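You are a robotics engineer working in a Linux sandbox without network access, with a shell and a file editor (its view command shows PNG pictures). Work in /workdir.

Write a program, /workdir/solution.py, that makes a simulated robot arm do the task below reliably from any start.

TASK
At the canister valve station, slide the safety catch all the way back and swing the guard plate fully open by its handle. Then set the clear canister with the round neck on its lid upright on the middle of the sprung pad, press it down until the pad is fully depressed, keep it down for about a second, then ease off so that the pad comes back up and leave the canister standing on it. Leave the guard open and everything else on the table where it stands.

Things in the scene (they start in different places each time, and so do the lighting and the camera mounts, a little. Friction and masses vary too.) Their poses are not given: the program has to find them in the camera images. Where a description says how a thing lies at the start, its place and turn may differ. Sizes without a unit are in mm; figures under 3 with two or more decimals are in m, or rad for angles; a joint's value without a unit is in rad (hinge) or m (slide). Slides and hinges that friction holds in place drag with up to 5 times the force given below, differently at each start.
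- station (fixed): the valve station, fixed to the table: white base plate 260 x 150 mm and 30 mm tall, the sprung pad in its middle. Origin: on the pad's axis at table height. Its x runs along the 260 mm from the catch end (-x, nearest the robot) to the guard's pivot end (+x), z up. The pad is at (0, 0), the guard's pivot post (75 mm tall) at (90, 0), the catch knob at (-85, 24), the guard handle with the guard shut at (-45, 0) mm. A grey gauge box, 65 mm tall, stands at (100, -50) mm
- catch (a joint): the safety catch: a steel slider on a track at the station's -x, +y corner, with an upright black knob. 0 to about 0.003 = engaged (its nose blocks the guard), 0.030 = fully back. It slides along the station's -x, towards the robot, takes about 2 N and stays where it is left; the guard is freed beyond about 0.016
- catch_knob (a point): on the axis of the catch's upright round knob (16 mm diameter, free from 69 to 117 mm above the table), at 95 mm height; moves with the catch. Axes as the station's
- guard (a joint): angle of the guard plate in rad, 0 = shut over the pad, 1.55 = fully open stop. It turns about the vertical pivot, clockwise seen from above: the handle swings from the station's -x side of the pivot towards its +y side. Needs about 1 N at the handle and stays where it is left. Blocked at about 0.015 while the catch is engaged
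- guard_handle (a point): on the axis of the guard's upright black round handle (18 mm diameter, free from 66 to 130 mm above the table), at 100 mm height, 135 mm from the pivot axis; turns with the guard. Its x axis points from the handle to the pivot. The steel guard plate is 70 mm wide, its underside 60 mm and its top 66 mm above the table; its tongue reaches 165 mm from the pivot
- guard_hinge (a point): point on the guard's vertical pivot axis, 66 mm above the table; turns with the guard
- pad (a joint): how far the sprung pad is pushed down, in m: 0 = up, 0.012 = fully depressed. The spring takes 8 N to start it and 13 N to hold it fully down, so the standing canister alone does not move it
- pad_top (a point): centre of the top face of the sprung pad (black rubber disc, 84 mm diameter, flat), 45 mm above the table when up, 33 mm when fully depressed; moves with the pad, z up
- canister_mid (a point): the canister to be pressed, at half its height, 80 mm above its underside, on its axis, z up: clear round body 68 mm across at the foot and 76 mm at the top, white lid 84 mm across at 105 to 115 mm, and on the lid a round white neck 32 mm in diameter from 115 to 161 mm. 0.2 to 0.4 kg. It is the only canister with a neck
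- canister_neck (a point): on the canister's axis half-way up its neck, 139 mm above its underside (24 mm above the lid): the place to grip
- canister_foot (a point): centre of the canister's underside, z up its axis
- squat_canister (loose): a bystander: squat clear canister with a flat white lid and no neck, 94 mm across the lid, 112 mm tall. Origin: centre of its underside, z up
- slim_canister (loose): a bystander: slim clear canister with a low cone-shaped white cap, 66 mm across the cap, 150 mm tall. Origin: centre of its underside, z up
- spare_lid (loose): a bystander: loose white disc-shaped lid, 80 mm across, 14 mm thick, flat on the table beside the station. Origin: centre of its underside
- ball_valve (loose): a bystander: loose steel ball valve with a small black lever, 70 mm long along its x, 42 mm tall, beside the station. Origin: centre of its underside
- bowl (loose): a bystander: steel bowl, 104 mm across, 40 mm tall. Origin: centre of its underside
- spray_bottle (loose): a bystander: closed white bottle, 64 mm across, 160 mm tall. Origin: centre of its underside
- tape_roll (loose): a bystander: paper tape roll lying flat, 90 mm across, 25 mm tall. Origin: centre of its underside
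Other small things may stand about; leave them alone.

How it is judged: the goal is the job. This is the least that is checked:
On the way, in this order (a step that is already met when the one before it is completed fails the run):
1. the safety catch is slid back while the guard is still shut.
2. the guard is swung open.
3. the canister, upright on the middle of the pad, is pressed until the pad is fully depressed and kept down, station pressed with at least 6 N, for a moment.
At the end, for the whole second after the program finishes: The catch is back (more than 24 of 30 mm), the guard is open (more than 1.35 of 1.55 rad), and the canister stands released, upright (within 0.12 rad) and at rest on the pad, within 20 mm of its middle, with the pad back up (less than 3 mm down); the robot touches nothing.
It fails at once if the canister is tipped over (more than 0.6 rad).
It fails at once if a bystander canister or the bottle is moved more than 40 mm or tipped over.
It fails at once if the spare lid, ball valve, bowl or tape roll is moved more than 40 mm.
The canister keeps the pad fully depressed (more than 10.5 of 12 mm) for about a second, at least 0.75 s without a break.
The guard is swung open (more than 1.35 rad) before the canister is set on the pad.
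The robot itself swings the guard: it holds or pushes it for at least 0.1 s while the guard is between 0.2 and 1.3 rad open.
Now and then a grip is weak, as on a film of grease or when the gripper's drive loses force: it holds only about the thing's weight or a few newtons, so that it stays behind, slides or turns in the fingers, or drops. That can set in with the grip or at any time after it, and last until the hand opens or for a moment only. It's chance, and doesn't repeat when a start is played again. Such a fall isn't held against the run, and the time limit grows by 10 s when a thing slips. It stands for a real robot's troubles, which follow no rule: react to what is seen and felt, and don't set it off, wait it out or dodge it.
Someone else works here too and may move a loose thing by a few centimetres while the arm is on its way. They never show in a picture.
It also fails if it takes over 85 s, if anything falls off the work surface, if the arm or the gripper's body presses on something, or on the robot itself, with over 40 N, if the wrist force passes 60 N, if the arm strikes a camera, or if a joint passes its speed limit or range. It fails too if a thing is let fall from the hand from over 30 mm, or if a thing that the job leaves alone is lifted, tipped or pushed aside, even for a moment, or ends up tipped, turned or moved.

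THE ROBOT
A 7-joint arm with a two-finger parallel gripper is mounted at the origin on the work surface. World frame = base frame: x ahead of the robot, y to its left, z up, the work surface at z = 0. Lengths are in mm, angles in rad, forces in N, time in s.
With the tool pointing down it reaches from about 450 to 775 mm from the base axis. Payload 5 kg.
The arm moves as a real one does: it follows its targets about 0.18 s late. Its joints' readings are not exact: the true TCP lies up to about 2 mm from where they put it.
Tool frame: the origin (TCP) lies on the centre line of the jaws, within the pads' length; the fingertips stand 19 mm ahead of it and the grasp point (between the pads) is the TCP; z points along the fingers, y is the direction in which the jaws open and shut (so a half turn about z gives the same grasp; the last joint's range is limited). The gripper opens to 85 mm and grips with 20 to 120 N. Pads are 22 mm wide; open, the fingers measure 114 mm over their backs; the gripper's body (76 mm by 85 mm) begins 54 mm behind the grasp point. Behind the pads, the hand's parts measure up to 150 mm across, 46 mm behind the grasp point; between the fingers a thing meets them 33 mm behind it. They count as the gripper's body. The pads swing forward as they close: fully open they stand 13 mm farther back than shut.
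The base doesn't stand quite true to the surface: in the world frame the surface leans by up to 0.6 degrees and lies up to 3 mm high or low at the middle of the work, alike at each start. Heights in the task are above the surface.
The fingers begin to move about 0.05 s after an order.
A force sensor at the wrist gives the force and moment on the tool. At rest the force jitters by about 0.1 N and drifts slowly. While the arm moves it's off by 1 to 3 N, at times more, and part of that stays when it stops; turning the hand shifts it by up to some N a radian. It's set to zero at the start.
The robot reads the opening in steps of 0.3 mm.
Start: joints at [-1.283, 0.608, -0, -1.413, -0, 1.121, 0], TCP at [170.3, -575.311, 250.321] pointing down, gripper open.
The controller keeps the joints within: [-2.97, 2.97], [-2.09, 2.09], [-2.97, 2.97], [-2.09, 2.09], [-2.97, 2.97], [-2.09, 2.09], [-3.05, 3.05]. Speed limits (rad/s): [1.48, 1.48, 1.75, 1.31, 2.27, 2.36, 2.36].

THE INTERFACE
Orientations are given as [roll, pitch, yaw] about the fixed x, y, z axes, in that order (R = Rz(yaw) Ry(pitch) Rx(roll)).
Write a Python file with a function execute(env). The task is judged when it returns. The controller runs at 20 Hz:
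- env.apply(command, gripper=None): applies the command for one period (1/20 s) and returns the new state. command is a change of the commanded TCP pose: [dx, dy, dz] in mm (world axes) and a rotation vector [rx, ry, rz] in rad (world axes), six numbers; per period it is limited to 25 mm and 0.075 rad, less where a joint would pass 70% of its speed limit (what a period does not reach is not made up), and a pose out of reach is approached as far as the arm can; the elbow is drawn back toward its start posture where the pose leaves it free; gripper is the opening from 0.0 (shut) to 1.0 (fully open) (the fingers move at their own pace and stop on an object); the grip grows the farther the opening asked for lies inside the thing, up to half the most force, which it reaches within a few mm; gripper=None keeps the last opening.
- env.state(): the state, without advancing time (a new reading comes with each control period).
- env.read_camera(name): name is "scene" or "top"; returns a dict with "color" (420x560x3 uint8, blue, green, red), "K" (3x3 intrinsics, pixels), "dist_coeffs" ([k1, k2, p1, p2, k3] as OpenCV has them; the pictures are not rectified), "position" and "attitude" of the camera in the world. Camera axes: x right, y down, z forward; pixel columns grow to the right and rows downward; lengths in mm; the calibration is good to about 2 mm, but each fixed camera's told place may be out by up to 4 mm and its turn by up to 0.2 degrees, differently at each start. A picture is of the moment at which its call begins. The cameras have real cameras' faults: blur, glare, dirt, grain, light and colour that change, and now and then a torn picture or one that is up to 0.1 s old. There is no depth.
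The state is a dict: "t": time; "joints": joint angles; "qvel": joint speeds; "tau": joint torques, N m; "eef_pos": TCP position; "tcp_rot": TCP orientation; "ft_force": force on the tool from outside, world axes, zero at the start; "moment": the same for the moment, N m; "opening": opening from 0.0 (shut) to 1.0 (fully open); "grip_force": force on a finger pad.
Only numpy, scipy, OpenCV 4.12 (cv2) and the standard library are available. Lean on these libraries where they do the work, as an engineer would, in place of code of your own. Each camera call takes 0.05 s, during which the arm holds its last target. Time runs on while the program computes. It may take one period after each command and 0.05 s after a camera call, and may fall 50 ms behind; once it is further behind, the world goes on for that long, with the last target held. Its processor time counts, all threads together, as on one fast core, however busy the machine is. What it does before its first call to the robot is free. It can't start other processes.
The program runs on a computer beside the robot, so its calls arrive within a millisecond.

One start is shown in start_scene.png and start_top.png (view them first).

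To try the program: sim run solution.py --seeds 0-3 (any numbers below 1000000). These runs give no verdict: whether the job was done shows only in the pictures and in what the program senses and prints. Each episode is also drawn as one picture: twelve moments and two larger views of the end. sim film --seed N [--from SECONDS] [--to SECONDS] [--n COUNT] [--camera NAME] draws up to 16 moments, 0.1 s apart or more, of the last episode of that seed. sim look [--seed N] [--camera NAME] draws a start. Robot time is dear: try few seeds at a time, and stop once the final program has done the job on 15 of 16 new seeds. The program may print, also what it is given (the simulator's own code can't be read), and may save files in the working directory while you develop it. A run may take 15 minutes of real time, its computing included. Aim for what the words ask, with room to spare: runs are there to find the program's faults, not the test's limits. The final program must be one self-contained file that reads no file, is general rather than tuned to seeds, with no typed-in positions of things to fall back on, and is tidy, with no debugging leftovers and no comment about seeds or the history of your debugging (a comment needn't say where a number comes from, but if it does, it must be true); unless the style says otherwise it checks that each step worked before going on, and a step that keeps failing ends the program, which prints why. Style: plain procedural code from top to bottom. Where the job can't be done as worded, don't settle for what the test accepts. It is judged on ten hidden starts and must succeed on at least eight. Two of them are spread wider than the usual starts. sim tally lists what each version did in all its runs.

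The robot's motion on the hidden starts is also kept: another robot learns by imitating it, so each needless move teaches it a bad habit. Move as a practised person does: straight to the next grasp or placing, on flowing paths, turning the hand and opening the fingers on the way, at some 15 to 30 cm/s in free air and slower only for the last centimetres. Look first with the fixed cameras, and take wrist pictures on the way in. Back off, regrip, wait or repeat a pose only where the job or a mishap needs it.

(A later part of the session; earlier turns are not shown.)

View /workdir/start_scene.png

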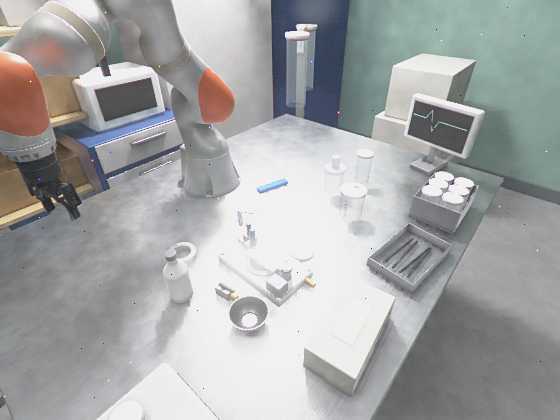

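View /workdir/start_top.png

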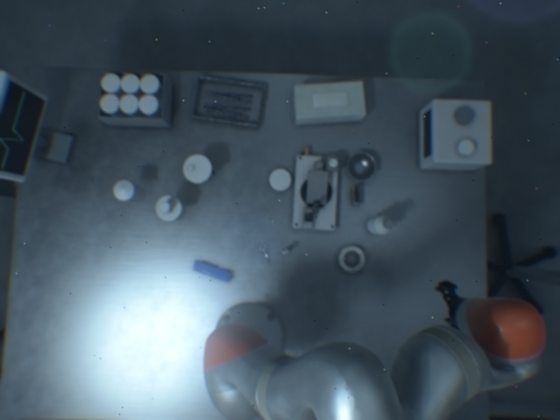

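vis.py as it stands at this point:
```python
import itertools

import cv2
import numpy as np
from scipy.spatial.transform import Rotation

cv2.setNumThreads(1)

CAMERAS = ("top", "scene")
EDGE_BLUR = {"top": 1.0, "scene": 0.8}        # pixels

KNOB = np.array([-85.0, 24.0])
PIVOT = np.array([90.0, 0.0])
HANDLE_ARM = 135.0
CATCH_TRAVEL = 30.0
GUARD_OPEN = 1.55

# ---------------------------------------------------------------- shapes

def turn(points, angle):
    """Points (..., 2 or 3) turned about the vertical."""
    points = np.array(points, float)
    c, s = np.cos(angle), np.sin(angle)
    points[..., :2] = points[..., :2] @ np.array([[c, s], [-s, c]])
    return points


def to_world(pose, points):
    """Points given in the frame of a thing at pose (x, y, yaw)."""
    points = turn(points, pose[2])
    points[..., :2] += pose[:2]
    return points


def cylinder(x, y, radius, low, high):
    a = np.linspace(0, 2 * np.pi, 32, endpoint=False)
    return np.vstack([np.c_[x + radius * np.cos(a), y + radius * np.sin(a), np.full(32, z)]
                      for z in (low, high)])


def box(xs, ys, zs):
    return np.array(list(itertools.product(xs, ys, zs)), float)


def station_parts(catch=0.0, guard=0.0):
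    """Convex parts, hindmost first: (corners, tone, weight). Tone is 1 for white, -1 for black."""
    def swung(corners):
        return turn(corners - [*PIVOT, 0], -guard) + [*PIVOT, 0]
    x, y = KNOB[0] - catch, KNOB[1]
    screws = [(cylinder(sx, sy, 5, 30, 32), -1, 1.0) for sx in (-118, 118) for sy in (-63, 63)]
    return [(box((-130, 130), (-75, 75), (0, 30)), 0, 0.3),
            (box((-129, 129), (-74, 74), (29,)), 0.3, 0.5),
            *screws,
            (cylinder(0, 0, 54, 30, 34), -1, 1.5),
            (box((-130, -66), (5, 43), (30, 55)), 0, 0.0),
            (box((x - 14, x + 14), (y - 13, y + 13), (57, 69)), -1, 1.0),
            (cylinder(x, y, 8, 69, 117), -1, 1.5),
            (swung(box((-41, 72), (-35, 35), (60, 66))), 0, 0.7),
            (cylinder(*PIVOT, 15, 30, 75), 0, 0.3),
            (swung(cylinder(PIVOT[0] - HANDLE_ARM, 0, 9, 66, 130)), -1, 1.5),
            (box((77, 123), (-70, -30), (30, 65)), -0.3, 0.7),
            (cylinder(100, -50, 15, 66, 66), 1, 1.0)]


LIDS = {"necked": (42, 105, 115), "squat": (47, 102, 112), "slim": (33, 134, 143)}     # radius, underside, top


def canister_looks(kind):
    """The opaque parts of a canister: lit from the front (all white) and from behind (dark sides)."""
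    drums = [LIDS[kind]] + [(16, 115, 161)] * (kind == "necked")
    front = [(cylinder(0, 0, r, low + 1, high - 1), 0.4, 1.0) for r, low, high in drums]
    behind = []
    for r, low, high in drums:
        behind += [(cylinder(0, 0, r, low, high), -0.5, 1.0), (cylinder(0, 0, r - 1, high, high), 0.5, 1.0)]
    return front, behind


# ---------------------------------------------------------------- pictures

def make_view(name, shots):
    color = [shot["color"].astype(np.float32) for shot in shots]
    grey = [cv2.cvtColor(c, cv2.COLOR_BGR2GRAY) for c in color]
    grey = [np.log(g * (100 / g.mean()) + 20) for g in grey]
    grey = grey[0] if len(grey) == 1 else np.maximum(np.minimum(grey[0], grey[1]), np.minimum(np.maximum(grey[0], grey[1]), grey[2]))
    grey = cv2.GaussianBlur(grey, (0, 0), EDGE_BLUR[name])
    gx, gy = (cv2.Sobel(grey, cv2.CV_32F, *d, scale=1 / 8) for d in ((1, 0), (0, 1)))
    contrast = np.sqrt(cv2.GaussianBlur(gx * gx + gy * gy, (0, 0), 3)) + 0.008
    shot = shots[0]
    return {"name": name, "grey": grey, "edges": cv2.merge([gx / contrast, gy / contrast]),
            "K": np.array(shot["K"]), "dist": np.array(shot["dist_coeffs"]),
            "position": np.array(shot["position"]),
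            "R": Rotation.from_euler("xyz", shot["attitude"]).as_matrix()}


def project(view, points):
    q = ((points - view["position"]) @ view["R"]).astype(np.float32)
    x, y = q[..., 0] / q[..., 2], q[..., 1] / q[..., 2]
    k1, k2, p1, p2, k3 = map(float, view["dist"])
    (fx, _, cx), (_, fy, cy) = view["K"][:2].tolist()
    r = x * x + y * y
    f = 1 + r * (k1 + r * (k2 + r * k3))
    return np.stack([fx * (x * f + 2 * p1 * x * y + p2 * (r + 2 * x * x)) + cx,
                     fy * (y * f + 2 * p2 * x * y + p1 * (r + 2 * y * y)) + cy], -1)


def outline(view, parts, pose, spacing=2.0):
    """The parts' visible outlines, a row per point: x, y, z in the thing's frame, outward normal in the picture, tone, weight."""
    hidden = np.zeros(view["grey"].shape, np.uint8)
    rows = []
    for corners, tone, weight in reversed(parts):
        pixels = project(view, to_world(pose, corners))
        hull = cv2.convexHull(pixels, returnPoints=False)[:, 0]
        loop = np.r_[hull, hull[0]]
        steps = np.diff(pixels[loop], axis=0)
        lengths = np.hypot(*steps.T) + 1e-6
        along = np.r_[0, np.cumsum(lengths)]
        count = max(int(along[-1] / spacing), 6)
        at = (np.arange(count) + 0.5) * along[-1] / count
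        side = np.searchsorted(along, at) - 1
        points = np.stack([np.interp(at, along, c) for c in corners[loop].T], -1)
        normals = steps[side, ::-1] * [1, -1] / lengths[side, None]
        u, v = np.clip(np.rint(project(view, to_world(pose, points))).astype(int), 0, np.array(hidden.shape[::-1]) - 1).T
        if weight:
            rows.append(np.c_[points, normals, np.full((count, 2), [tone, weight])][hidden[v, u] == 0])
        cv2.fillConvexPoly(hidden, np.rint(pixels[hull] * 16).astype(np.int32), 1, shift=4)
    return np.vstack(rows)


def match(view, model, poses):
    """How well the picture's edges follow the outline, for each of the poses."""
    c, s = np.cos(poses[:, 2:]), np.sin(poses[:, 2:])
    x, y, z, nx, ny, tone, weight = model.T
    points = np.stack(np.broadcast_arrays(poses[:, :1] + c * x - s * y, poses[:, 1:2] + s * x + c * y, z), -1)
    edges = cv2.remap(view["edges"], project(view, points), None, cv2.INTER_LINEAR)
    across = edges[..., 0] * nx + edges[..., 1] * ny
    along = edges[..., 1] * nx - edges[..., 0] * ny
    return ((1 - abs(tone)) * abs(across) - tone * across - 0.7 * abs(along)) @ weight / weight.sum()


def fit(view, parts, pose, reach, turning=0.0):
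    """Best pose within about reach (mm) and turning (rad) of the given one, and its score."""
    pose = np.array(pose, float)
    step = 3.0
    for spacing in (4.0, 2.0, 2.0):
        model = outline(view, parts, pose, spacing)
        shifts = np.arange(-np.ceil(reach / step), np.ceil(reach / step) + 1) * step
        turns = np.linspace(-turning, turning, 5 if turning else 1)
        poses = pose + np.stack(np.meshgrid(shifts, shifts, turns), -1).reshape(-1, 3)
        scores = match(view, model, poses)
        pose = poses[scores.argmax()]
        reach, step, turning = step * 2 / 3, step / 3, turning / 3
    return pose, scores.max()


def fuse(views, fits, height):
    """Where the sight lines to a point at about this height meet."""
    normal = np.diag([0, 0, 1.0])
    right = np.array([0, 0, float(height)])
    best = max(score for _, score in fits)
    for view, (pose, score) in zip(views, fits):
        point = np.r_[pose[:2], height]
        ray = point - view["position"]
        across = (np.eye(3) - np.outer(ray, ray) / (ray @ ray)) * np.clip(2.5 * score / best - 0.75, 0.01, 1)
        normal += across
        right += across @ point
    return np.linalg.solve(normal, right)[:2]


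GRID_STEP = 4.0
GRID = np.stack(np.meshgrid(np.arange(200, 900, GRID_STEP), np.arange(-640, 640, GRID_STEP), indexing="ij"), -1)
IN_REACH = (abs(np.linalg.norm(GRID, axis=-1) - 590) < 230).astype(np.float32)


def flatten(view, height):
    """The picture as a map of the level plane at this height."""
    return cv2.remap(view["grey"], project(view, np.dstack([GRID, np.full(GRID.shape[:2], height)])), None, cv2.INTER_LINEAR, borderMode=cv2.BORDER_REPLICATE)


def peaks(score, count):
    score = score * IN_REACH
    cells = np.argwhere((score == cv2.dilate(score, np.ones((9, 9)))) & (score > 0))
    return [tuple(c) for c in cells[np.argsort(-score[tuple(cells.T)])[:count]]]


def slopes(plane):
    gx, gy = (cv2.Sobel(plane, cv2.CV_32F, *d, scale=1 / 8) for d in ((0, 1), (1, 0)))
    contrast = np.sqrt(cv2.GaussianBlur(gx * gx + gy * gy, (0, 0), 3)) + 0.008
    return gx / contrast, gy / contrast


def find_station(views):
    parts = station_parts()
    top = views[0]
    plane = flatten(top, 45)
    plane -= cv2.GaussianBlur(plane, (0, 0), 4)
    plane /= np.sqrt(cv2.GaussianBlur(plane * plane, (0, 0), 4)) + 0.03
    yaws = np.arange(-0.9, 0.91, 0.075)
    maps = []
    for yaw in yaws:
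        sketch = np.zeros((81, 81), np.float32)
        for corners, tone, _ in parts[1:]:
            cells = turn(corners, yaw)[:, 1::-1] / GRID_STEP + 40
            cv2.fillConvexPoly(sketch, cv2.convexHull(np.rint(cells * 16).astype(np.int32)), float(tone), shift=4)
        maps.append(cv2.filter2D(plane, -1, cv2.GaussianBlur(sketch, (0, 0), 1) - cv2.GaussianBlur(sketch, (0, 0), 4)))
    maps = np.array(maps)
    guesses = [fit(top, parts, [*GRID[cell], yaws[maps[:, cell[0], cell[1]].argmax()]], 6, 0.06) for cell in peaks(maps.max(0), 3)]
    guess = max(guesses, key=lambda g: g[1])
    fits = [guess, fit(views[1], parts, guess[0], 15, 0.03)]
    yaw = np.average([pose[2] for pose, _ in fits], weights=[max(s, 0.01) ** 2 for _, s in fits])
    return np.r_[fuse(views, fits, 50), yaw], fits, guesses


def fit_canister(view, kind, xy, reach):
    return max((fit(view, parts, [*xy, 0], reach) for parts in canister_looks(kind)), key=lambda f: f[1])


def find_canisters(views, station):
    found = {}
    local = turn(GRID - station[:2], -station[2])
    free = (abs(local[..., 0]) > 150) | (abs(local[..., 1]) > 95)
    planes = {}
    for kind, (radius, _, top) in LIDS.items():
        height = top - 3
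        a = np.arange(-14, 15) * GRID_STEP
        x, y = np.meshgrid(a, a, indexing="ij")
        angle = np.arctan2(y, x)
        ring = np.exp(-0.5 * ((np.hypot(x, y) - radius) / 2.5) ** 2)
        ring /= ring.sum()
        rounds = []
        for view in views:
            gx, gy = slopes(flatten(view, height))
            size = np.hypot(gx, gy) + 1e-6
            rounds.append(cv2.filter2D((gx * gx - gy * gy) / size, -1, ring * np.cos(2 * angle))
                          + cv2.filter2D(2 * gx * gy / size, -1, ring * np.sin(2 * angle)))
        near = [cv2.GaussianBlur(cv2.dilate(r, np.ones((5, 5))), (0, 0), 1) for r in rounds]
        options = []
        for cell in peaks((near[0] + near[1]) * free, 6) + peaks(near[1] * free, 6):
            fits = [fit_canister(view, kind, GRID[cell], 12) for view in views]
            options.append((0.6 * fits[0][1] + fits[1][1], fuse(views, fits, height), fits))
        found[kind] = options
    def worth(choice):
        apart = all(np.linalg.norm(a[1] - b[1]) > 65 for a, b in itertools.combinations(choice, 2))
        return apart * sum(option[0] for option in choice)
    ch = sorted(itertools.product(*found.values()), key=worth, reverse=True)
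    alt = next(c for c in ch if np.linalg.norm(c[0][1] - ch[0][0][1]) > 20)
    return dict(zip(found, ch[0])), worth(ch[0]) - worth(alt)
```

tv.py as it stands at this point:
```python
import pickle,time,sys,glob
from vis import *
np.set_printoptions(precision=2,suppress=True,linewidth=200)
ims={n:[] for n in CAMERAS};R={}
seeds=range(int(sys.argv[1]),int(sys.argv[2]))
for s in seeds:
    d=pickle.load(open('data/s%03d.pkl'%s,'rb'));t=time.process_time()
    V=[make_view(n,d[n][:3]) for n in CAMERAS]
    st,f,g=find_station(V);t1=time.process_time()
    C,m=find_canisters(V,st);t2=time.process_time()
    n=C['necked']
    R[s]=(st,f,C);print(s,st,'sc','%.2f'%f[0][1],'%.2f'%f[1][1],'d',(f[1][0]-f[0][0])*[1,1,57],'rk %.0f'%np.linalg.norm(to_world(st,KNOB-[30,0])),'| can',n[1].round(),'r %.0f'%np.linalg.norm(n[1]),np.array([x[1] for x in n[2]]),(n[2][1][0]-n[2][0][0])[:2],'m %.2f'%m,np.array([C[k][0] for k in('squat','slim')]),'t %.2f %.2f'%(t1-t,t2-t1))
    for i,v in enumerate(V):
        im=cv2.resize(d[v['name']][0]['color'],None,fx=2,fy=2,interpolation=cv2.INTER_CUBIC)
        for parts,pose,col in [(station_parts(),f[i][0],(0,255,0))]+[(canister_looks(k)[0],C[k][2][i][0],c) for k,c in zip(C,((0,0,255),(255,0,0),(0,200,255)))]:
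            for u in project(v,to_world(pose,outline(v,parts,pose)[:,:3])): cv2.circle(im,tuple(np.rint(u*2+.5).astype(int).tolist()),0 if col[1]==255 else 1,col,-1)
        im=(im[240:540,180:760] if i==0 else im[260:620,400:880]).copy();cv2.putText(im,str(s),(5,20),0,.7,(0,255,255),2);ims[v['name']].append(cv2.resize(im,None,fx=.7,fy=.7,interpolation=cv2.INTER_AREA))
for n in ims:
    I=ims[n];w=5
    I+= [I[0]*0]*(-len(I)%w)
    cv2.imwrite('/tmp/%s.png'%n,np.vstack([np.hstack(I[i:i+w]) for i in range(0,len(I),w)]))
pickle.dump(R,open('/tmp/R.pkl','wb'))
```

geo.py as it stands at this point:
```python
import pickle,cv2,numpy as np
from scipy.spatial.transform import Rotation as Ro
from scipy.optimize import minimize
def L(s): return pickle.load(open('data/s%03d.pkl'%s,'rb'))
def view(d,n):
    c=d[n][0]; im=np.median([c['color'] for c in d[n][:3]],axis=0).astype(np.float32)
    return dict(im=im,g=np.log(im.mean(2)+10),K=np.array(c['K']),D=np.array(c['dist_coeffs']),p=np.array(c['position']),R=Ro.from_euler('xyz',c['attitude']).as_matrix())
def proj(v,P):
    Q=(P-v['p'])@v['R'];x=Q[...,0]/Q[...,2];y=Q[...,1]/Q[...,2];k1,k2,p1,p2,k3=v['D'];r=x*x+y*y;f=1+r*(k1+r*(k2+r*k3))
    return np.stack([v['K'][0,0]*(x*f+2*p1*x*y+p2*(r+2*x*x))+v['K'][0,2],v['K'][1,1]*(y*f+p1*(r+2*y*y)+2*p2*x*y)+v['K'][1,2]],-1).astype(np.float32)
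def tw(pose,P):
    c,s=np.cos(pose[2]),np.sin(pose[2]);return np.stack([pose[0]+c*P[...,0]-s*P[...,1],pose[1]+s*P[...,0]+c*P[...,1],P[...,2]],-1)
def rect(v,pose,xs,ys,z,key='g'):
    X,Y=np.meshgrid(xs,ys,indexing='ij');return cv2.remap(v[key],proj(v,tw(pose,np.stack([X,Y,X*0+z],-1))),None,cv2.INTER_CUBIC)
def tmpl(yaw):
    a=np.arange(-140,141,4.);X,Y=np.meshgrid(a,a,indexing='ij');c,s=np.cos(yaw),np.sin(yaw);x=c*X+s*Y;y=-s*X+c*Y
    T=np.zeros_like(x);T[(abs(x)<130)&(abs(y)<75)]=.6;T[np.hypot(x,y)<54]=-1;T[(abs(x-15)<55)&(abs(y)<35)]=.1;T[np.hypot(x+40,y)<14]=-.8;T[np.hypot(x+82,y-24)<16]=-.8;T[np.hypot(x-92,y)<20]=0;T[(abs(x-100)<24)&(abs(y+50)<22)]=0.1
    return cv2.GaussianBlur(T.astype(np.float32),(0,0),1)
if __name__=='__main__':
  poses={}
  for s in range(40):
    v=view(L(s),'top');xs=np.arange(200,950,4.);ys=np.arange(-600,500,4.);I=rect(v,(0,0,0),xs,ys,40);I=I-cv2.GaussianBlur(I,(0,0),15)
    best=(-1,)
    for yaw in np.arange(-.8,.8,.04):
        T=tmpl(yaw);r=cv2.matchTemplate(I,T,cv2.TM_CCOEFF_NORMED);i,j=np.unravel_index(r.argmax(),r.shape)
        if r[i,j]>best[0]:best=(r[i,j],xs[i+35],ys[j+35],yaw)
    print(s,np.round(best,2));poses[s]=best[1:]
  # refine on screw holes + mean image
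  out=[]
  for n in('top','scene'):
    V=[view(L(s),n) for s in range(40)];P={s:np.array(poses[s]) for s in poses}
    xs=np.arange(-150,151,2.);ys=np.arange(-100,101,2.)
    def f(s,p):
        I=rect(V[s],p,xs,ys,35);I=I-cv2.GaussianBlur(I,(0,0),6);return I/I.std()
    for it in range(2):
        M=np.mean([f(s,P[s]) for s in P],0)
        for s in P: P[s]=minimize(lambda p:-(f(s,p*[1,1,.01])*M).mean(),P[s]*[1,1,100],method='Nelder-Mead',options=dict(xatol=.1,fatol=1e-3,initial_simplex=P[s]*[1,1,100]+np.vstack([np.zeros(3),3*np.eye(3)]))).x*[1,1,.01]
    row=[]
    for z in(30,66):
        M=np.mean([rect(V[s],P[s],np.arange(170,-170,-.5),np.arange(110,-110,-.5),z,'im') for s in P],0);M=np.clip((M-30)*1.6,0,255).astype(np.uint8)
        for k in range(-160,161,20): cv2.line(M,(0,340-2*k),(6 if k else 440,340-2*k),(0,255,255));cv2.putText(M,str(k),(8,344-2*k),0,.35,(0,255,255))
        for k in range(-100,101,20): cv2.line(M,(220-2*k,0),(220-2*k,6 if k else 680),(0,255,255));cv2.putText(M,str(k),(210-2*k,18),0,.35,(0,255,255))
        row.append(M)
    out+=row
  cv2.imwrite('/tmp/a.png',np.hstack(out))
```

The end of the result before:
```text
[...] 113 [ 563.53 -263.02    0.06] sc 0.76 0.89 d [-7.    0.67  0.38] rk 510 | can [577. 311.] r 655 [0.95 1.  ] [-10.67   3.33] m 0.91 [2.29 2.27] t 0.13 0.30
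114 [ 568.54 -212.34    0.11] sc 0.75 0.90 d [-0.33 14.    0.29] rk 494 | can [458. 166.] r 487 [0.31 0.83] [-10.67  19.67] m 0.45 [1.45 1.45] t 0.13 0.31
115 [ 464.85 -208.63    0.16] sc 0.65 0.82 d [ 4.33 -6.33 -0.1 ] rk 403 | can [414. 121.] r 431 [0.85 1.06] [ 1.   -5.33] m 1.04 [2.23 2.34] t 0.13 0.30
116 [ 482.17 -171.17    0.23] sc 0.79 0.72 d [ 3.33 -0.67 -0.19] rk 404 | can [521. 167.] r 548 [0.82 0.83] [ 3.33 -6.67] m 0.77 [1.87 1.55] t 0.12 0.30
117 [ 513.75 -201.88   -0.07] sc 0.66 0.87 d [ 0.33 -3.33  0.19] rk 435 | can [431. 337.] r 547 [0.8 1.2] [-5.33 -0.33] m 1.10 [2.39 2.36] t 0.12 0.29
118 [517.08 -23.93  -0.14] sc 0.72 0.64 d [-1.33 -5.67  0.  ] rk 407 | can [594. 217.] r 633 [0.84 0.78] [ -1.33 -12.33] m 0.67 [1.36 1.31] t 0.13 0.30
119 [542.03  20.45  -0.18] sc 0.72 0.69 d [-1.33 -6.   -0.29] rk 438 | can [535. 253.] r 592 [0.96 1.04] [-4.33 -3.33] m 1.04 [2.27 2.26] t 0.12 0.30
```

```bash
cd /workdir; python3 - <<'E'
s=open('vis.py').read()
a=s.index('def find_canisters');b=s.index('    def worth')
s=s[:a]+'''def scan(view, kind):
    """A canister's score at each cell of the grid."""
    score = np.zeros(GRID.shape[:2], np.float32)
    looks = canister_looks(kind)[:2 if view["name"] == "scene" else 1]
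    for i, j in itertools.product(*(range(0, n, TILE) for n in score.shape)):
        tile = np.s_[i:i + TILE, j:j + TILE]
        inside = IN_REACH[tile] > 0
        cells = GRID[tile][inside]
        if len(cells):
            poses = np.c_[cells, np.zeros(len(cells))]
            score[tile][inside] = np.max([match(view, outline(view, parts, poses.mean(0), 4.0), poses) for parts in looks], 0)
    return score


def find_canisters(views, station, biases):
    found = {}
    for kind, (radius, _, height) in LIDS.items():
        near = []
        for view, bias in zip(views, biases):
            shift = np.float32([[1, 0, -bias[1] / GRID_STEP], [0, 1, -bias[0] / GRID_STEP]])
            score = scan(view, kind)
            near.append(cv2.GaussianBlur(cv2.dilate(cv2.warpAffine(score, shift, score.shape[::-1]), np.ones((3, 3))), (0, 0), 0.8))
        options = []
        for cell in peaks(0.6 * near[0] + near[1], 5):
            fits = [fit_canister(view, kind, GRID[cell] + bias, 9) for view, bias in zip(views, biases)]
            options.append((0.6 * fits[0][1] + fits[1][1], fuse(views, [(p[:2] - b, s) for (p, s), b in zip(fits, biases)], height), fits))
        found[kind] = options
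'''+s[b:]
s=s.replace("GRID_STEP = 4.0","GRID_STEP = 4.0\nTILE = 44")
s=s.replace("    x, y, z, nx, ny, tone, weight = model.T","    x, y, z, nx, ny, tone, weight = model.T.astype(np.float32)")
s=s.replace("    c, s = np.cos(poses[:, 2:]), np","    poses = poses.astype(np.float32)\n    c, s = np.cos(poses[:, 2:]), np")
s=s.replace('''((points - view["position"]) @ view["R"]).astype(np.float32)''','''cv2.transform(np.asarray(points, np.float32).reshape(1, -1, 3), view["to_camera"]).reshape(np.shape(points))''')
s=s.replace('''    shot = shots[0]
''','''    shot = shots[0]
    back = Rotation.from_euler("xyz", shot["attitude"]).as_matrix().T
''').replace('''"R": Rotation.from_euler("xyz", shot["attitude"]).as_matrix()}''','''"to_camera": np.c_[back, -back @ shot["position"]]}''')
open('vis.py','w').write(s)
s=open('tv.py').read().replace('find_canisters(V,st)','find_canisters(V,st,[x[0][:2]-st[:2] for x in f])')
open('tv.py','w').write(s)
E
export OMP_NUM_THREADS=1 OPENBLAS_NUM_THREADS=1; python3 tv.py 0 120 > tv.log; awk '{for(i=1;i<=NF;i++) if($i=="m" && $(i+1)<0.5) print}' tv.log; python3 - <<'E'
import pickle,numpy as np
R=pickle.load(open('/tmp/R.pkl','rb'));np.set_printoptions(precision=1,suppress=True,linewidth=200)
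ds=np.array([R[s][1][1][0][:2]-R[s][1][0][0][:2] for s in R]);print('station',ds.mean(0),ds.std(0))
P={}
for k in('necked','squat','slim'):
    ok=np.array([R[s][2][k][2][0][1]>.7 and R[s][2][k][2][1][1]>.7 for s in R])
    d=np.array([R[s][2][k][2][1][0][:2]-R[s][2][k][2][0][0][:2] for s in R]);e=(d-ds)[ok];print(k,ok.sum(),d[ok].mean(0),e.mean(0),e.std(0),np.linalg.lstsq(ds[ok],d[ok]-d[ok].mean(0))[0])
    P[k]=np.array([R[s][2][k][1] for s in R]);print(P[k].min(0),P[k].max(0),[ (s,P[k][s]) for s in R if P[k][s][1]<50])
for a,b in(('necked','squat'),('necked','slim')): print(np.sort(np.linalg.norm(P[a]-P[b],axis=1))[:10])
E
```

```text
3 [ 517.5  -183.72    0.04] sc 0.80 0.85 d [-0.33  2.67  0.19] rk 434 | can [555. 361.] r 662 [0.06 0.98] [-1.67  4.67] m 0.44 [2.16 1.38] t 0.09 0.32
5 [ 571.75 -137.19   -0.11] sc 0.79 0.63 d [ 0.33 -0.67  0.1 ] rk 471 | can [383. 231.] r 447 [0.11 0.87] [ 1.33 -8.67] m 0.43 [1.81 1.64] t 0.10 0.35
9 [ 532.23 -240.93    0.14] sc 0.77 0.76 d [-7.67  3.    0.57] rk 476 | can [390. 476.] r 615 [0.09 0.74] [-11.     3.67] m 0.21 [1.54 1.15] t 0.10 0.35
21 [526.7   -4.88  -0.2 ] sc 0.67 0.67 d [-5.33 -0.33 -0.19] rk 421 | can [638. 274.] r 694 [0.11 1.  ] [-8.  8.] m 0.49 [2.24 2.02] t 0.11 0.39
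24 [ 508.93 -238.14    0.01] sc 0.77 0.82 d [ 4.   -5.67  0.  ] rk 449 | can [554. 359.] r 660 [0.12 0.8 ] [  6.67 -14.33] m 0.25 [1.35 1.06] t 0.11 0.37
29 [ 494.86 -130.3    -0.12] sc 0.76 0.78 d [ 6.33 -2.33 -0.38] rk 395 | can [693. 161.] r 711 [0.2  0.81] [ 7.67 -5.  ] m 0.29 [2.   1.49] t 0.12 0.41
32 [503.53   5.86  -0.09] sc 0.73 0.80 d [-2.   -5.   -0.38] rk 393 | can [567. 309.] r 646 [0.1  0.88] [ 0. -9.] m 0.37 [1.1  1.11] t 0.11 0.41
44 [ 562.61 -118.9     0.24] sc 0.73 0.83 d [0.67 3.   0.1 ] rk 462 | can [551. 344.] r 650 [0.23 0.77] [1.67 2.  ] m 0.32 [1.66 1.43] t 0.11 0.39
47 [ 585.03 -139.83   -0.19] sc 0.67 0.85 d [-5.67 -5.33  0.38] rk 486 | can [639. 192.] r 667 [0.21 0.9 ] [-8.67  0.  ] m 0.48 [2.21 1.97] t 0.11 0.42
48 [ 581.55 -190.85    0.1 ] sc 0.77 0.85 d [-1.67  2.67 -0.09] rk 498 | can [578. 235.] r 624 [0.08 0.79] [-2.    2.67] m 0.28 [1.61 1.32] t 0.11 0.38
51 [ 558.41 -277.43   -0.13] sc 0.76 0.52 d [-5.33 -8.33  0.47] rk 507 | can [394. 308.] r 500 [0.36 0.71] [ -6.   -12.33] m 0.33 [1.81 1.64] t 0.12 0.40
63 [566.67 -93.85   0.  ] sc 0.76 0.81 d [ 9.67  8.   -0.19] rk 457 | can [579. 196.] r 611 [0.14 0.96] [2.33 6.33] m 0.37 [2.15 2.23] t 0.11 0.41
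67 [ 450.61 -287.77   -0.1 ] sc 0.82 0.68 d [ 0.33 -7.33  0.  ] rk 422 | can [445. 283.] r 527 [0.34 0.84] [  4. -20.] m 0.48 [1.81 1.21] t 0.12 0.39
71 [ 480.85 -233.44    0.07] sc 0.79 0.87 d [ 6.   -1.    0.09] rk 424 | can [410. 265.] r 488 [0.12 0.87] [0.   6.33] m 0.36 [1.2  1.52] t 0.11 0.39
74 [ 464.54 -212.72    0.08] sc 0.74 0.81 d [ 5.67  3.33 -0.29] rk 400 | can [356. 265.] r 444 [0.2  0.91] [4.33 2.67] m 0.43 [1.35 1.53] t 0.12 0.41
77 [ 557.32 -222.98   -0.07] sc 0.73 0.76 d [-1.33 -1.33  0.09] rk 484 | can [530. 300.] r 608 [0.25 0.75] [  0.33 -13.  ] m 0.21 [1.12 1.01] t 0.11 0.39
78 [533.13  32.19   0.17] sc 0.65 0.87 d [-10.    -3.    -0.38] rk 417 | can [390. 445.] r 592 [0.05 0.83] [-16.     6.33] m 0.29 [1.44 1.24] t 0.10 0.41
86 [ 571.52 -166.44   -0.06] sc 0.78 0.63 d [5.33 2.67 0.09] rk 478 | can [418. 272.] r 498 [0.13 0.78] [ 5. -5.] m 0.30 [1.28 1.4 ] t 0.11 0.38
87 [544.74 -56.73  -0.  ] sc 0.72 0.65 d [ 4.33 -3.33 -0.76] rk 431 | can [394. 477.] r 619 [0.14 0.78] [ 2.67 -9.33] m 0.33 [1.55 1.03] t 0.11 0.38
94 [510.46  34.03  -0.22] sc 0.73 0.74 d [-8.    5.67  0.19] rk 412 | can [416. 295.] r 509 [0.54 0.73] [-9.  6.] m 0.49 [2.1  1.46] t 0.11 0.40
96 [561.77 -19.47   0.01] sc 0.79 0.81 d [-0.67  3.33 -0.09] rk 447 | can [419. 351.] r 546 [0.19 0.8 ] [0.33 1.67] m 0.29 [1.6  1.55] t 0.11 0.39
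114 [ 568.54 -212.34    0.1 ] sc 0.75 0.90 d [-0.33 14.    0.38] rk 494 | can [458. 163.] r 486 [0.31 0.83] [-10.33  19.67] m 0.48 [1.45 1.48] t 0.12 0.40
station [0.3 1. ] [4.7 4.5]
necked 77 [-1.4  1.5] [-2.4  0.3] [2. 4.] [[ 1.  -0.3]
 [-0.1  1.2]]
[355.7  77.4] [692.9 481.7] []
squat 97 [-2.2  2.1] [-2.8  0.9] [2.6 4.9] [[ 1.1 -0.4]
 [-0.1  1.2]]
[334.9 105.2] [666.4 447.3] []
slim 89 [ 1.5 -3.3] [ 1.  -4.4] [2.1 3.9] [[ 1.1 -0.2]
 [-0.2  1.3]]
[ 311.4 -439.5] [700.2 406.2] [(37, array([516.9, -55.7])), (87, array([ 406.1, -439.5]))]
[116.8 117.5 118.3 118.7 119.6 121.8 122.2 122.3 125.  125.1]
[ 73.5  99.2  99.6 100.7 101.  102.  105.9 107.  108.9 111.4]
```

```bash
cd /workdir; python3 - <<'E'
from geo import *
ims=[]
for s in range(40,120):
    d=L(s);im=cv2.resize(d['scene'][0]['color'][110:350,110:450],None,fx=.62,fy=.62,interpolation=cv2.INTER_AREA);cv2.putText(im,str(s),(5,20),0,.6,(0,255,255),2);ims.append(im)
cv2.imwrite('/tmp/a.png',np.vstack([np.hstack(ims[i:i+8]) for i in range(0,80,8)]))
def tri(s,ut,us):
    A=0;b=0
    for n,u in(('top',ut),('scene',us)):
        v=view(L(s),n);r=v['R']@np.r_[cv2.undistortPoints(np.float64([[u]]),v['K'],v['D'])[0,0],1];r/=np.linalg.norm(r);M=np.eye(3)-np.outer(r,r);A=A+M;b=b+M@v['p']
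    return np.linalg.solve(A,b)
print(tri(7,(70+1389-1140,90+412-230),(110+1241-1140,110+277-230)))
print(tri(23,(70+1384-1140,90+177),(110+1251-1140,110+50)))
print(tri(26,(70+1006-760,90+410-230),(110+867-760,110+281-230)))
print(tri(34,(70+1004-760,90+872-690),(110+853-760,110+742-690)))
E
```

View /tmp/a.png

```text
[ 249.98554065 -187.22761094  247.12224421]
[ 249.82399534 -187.26268877  247.25193133]
[ 248.00956456 -182.98762279  239.31932792]
[ 247.1356695  -187.2040363   242.00748603]
```

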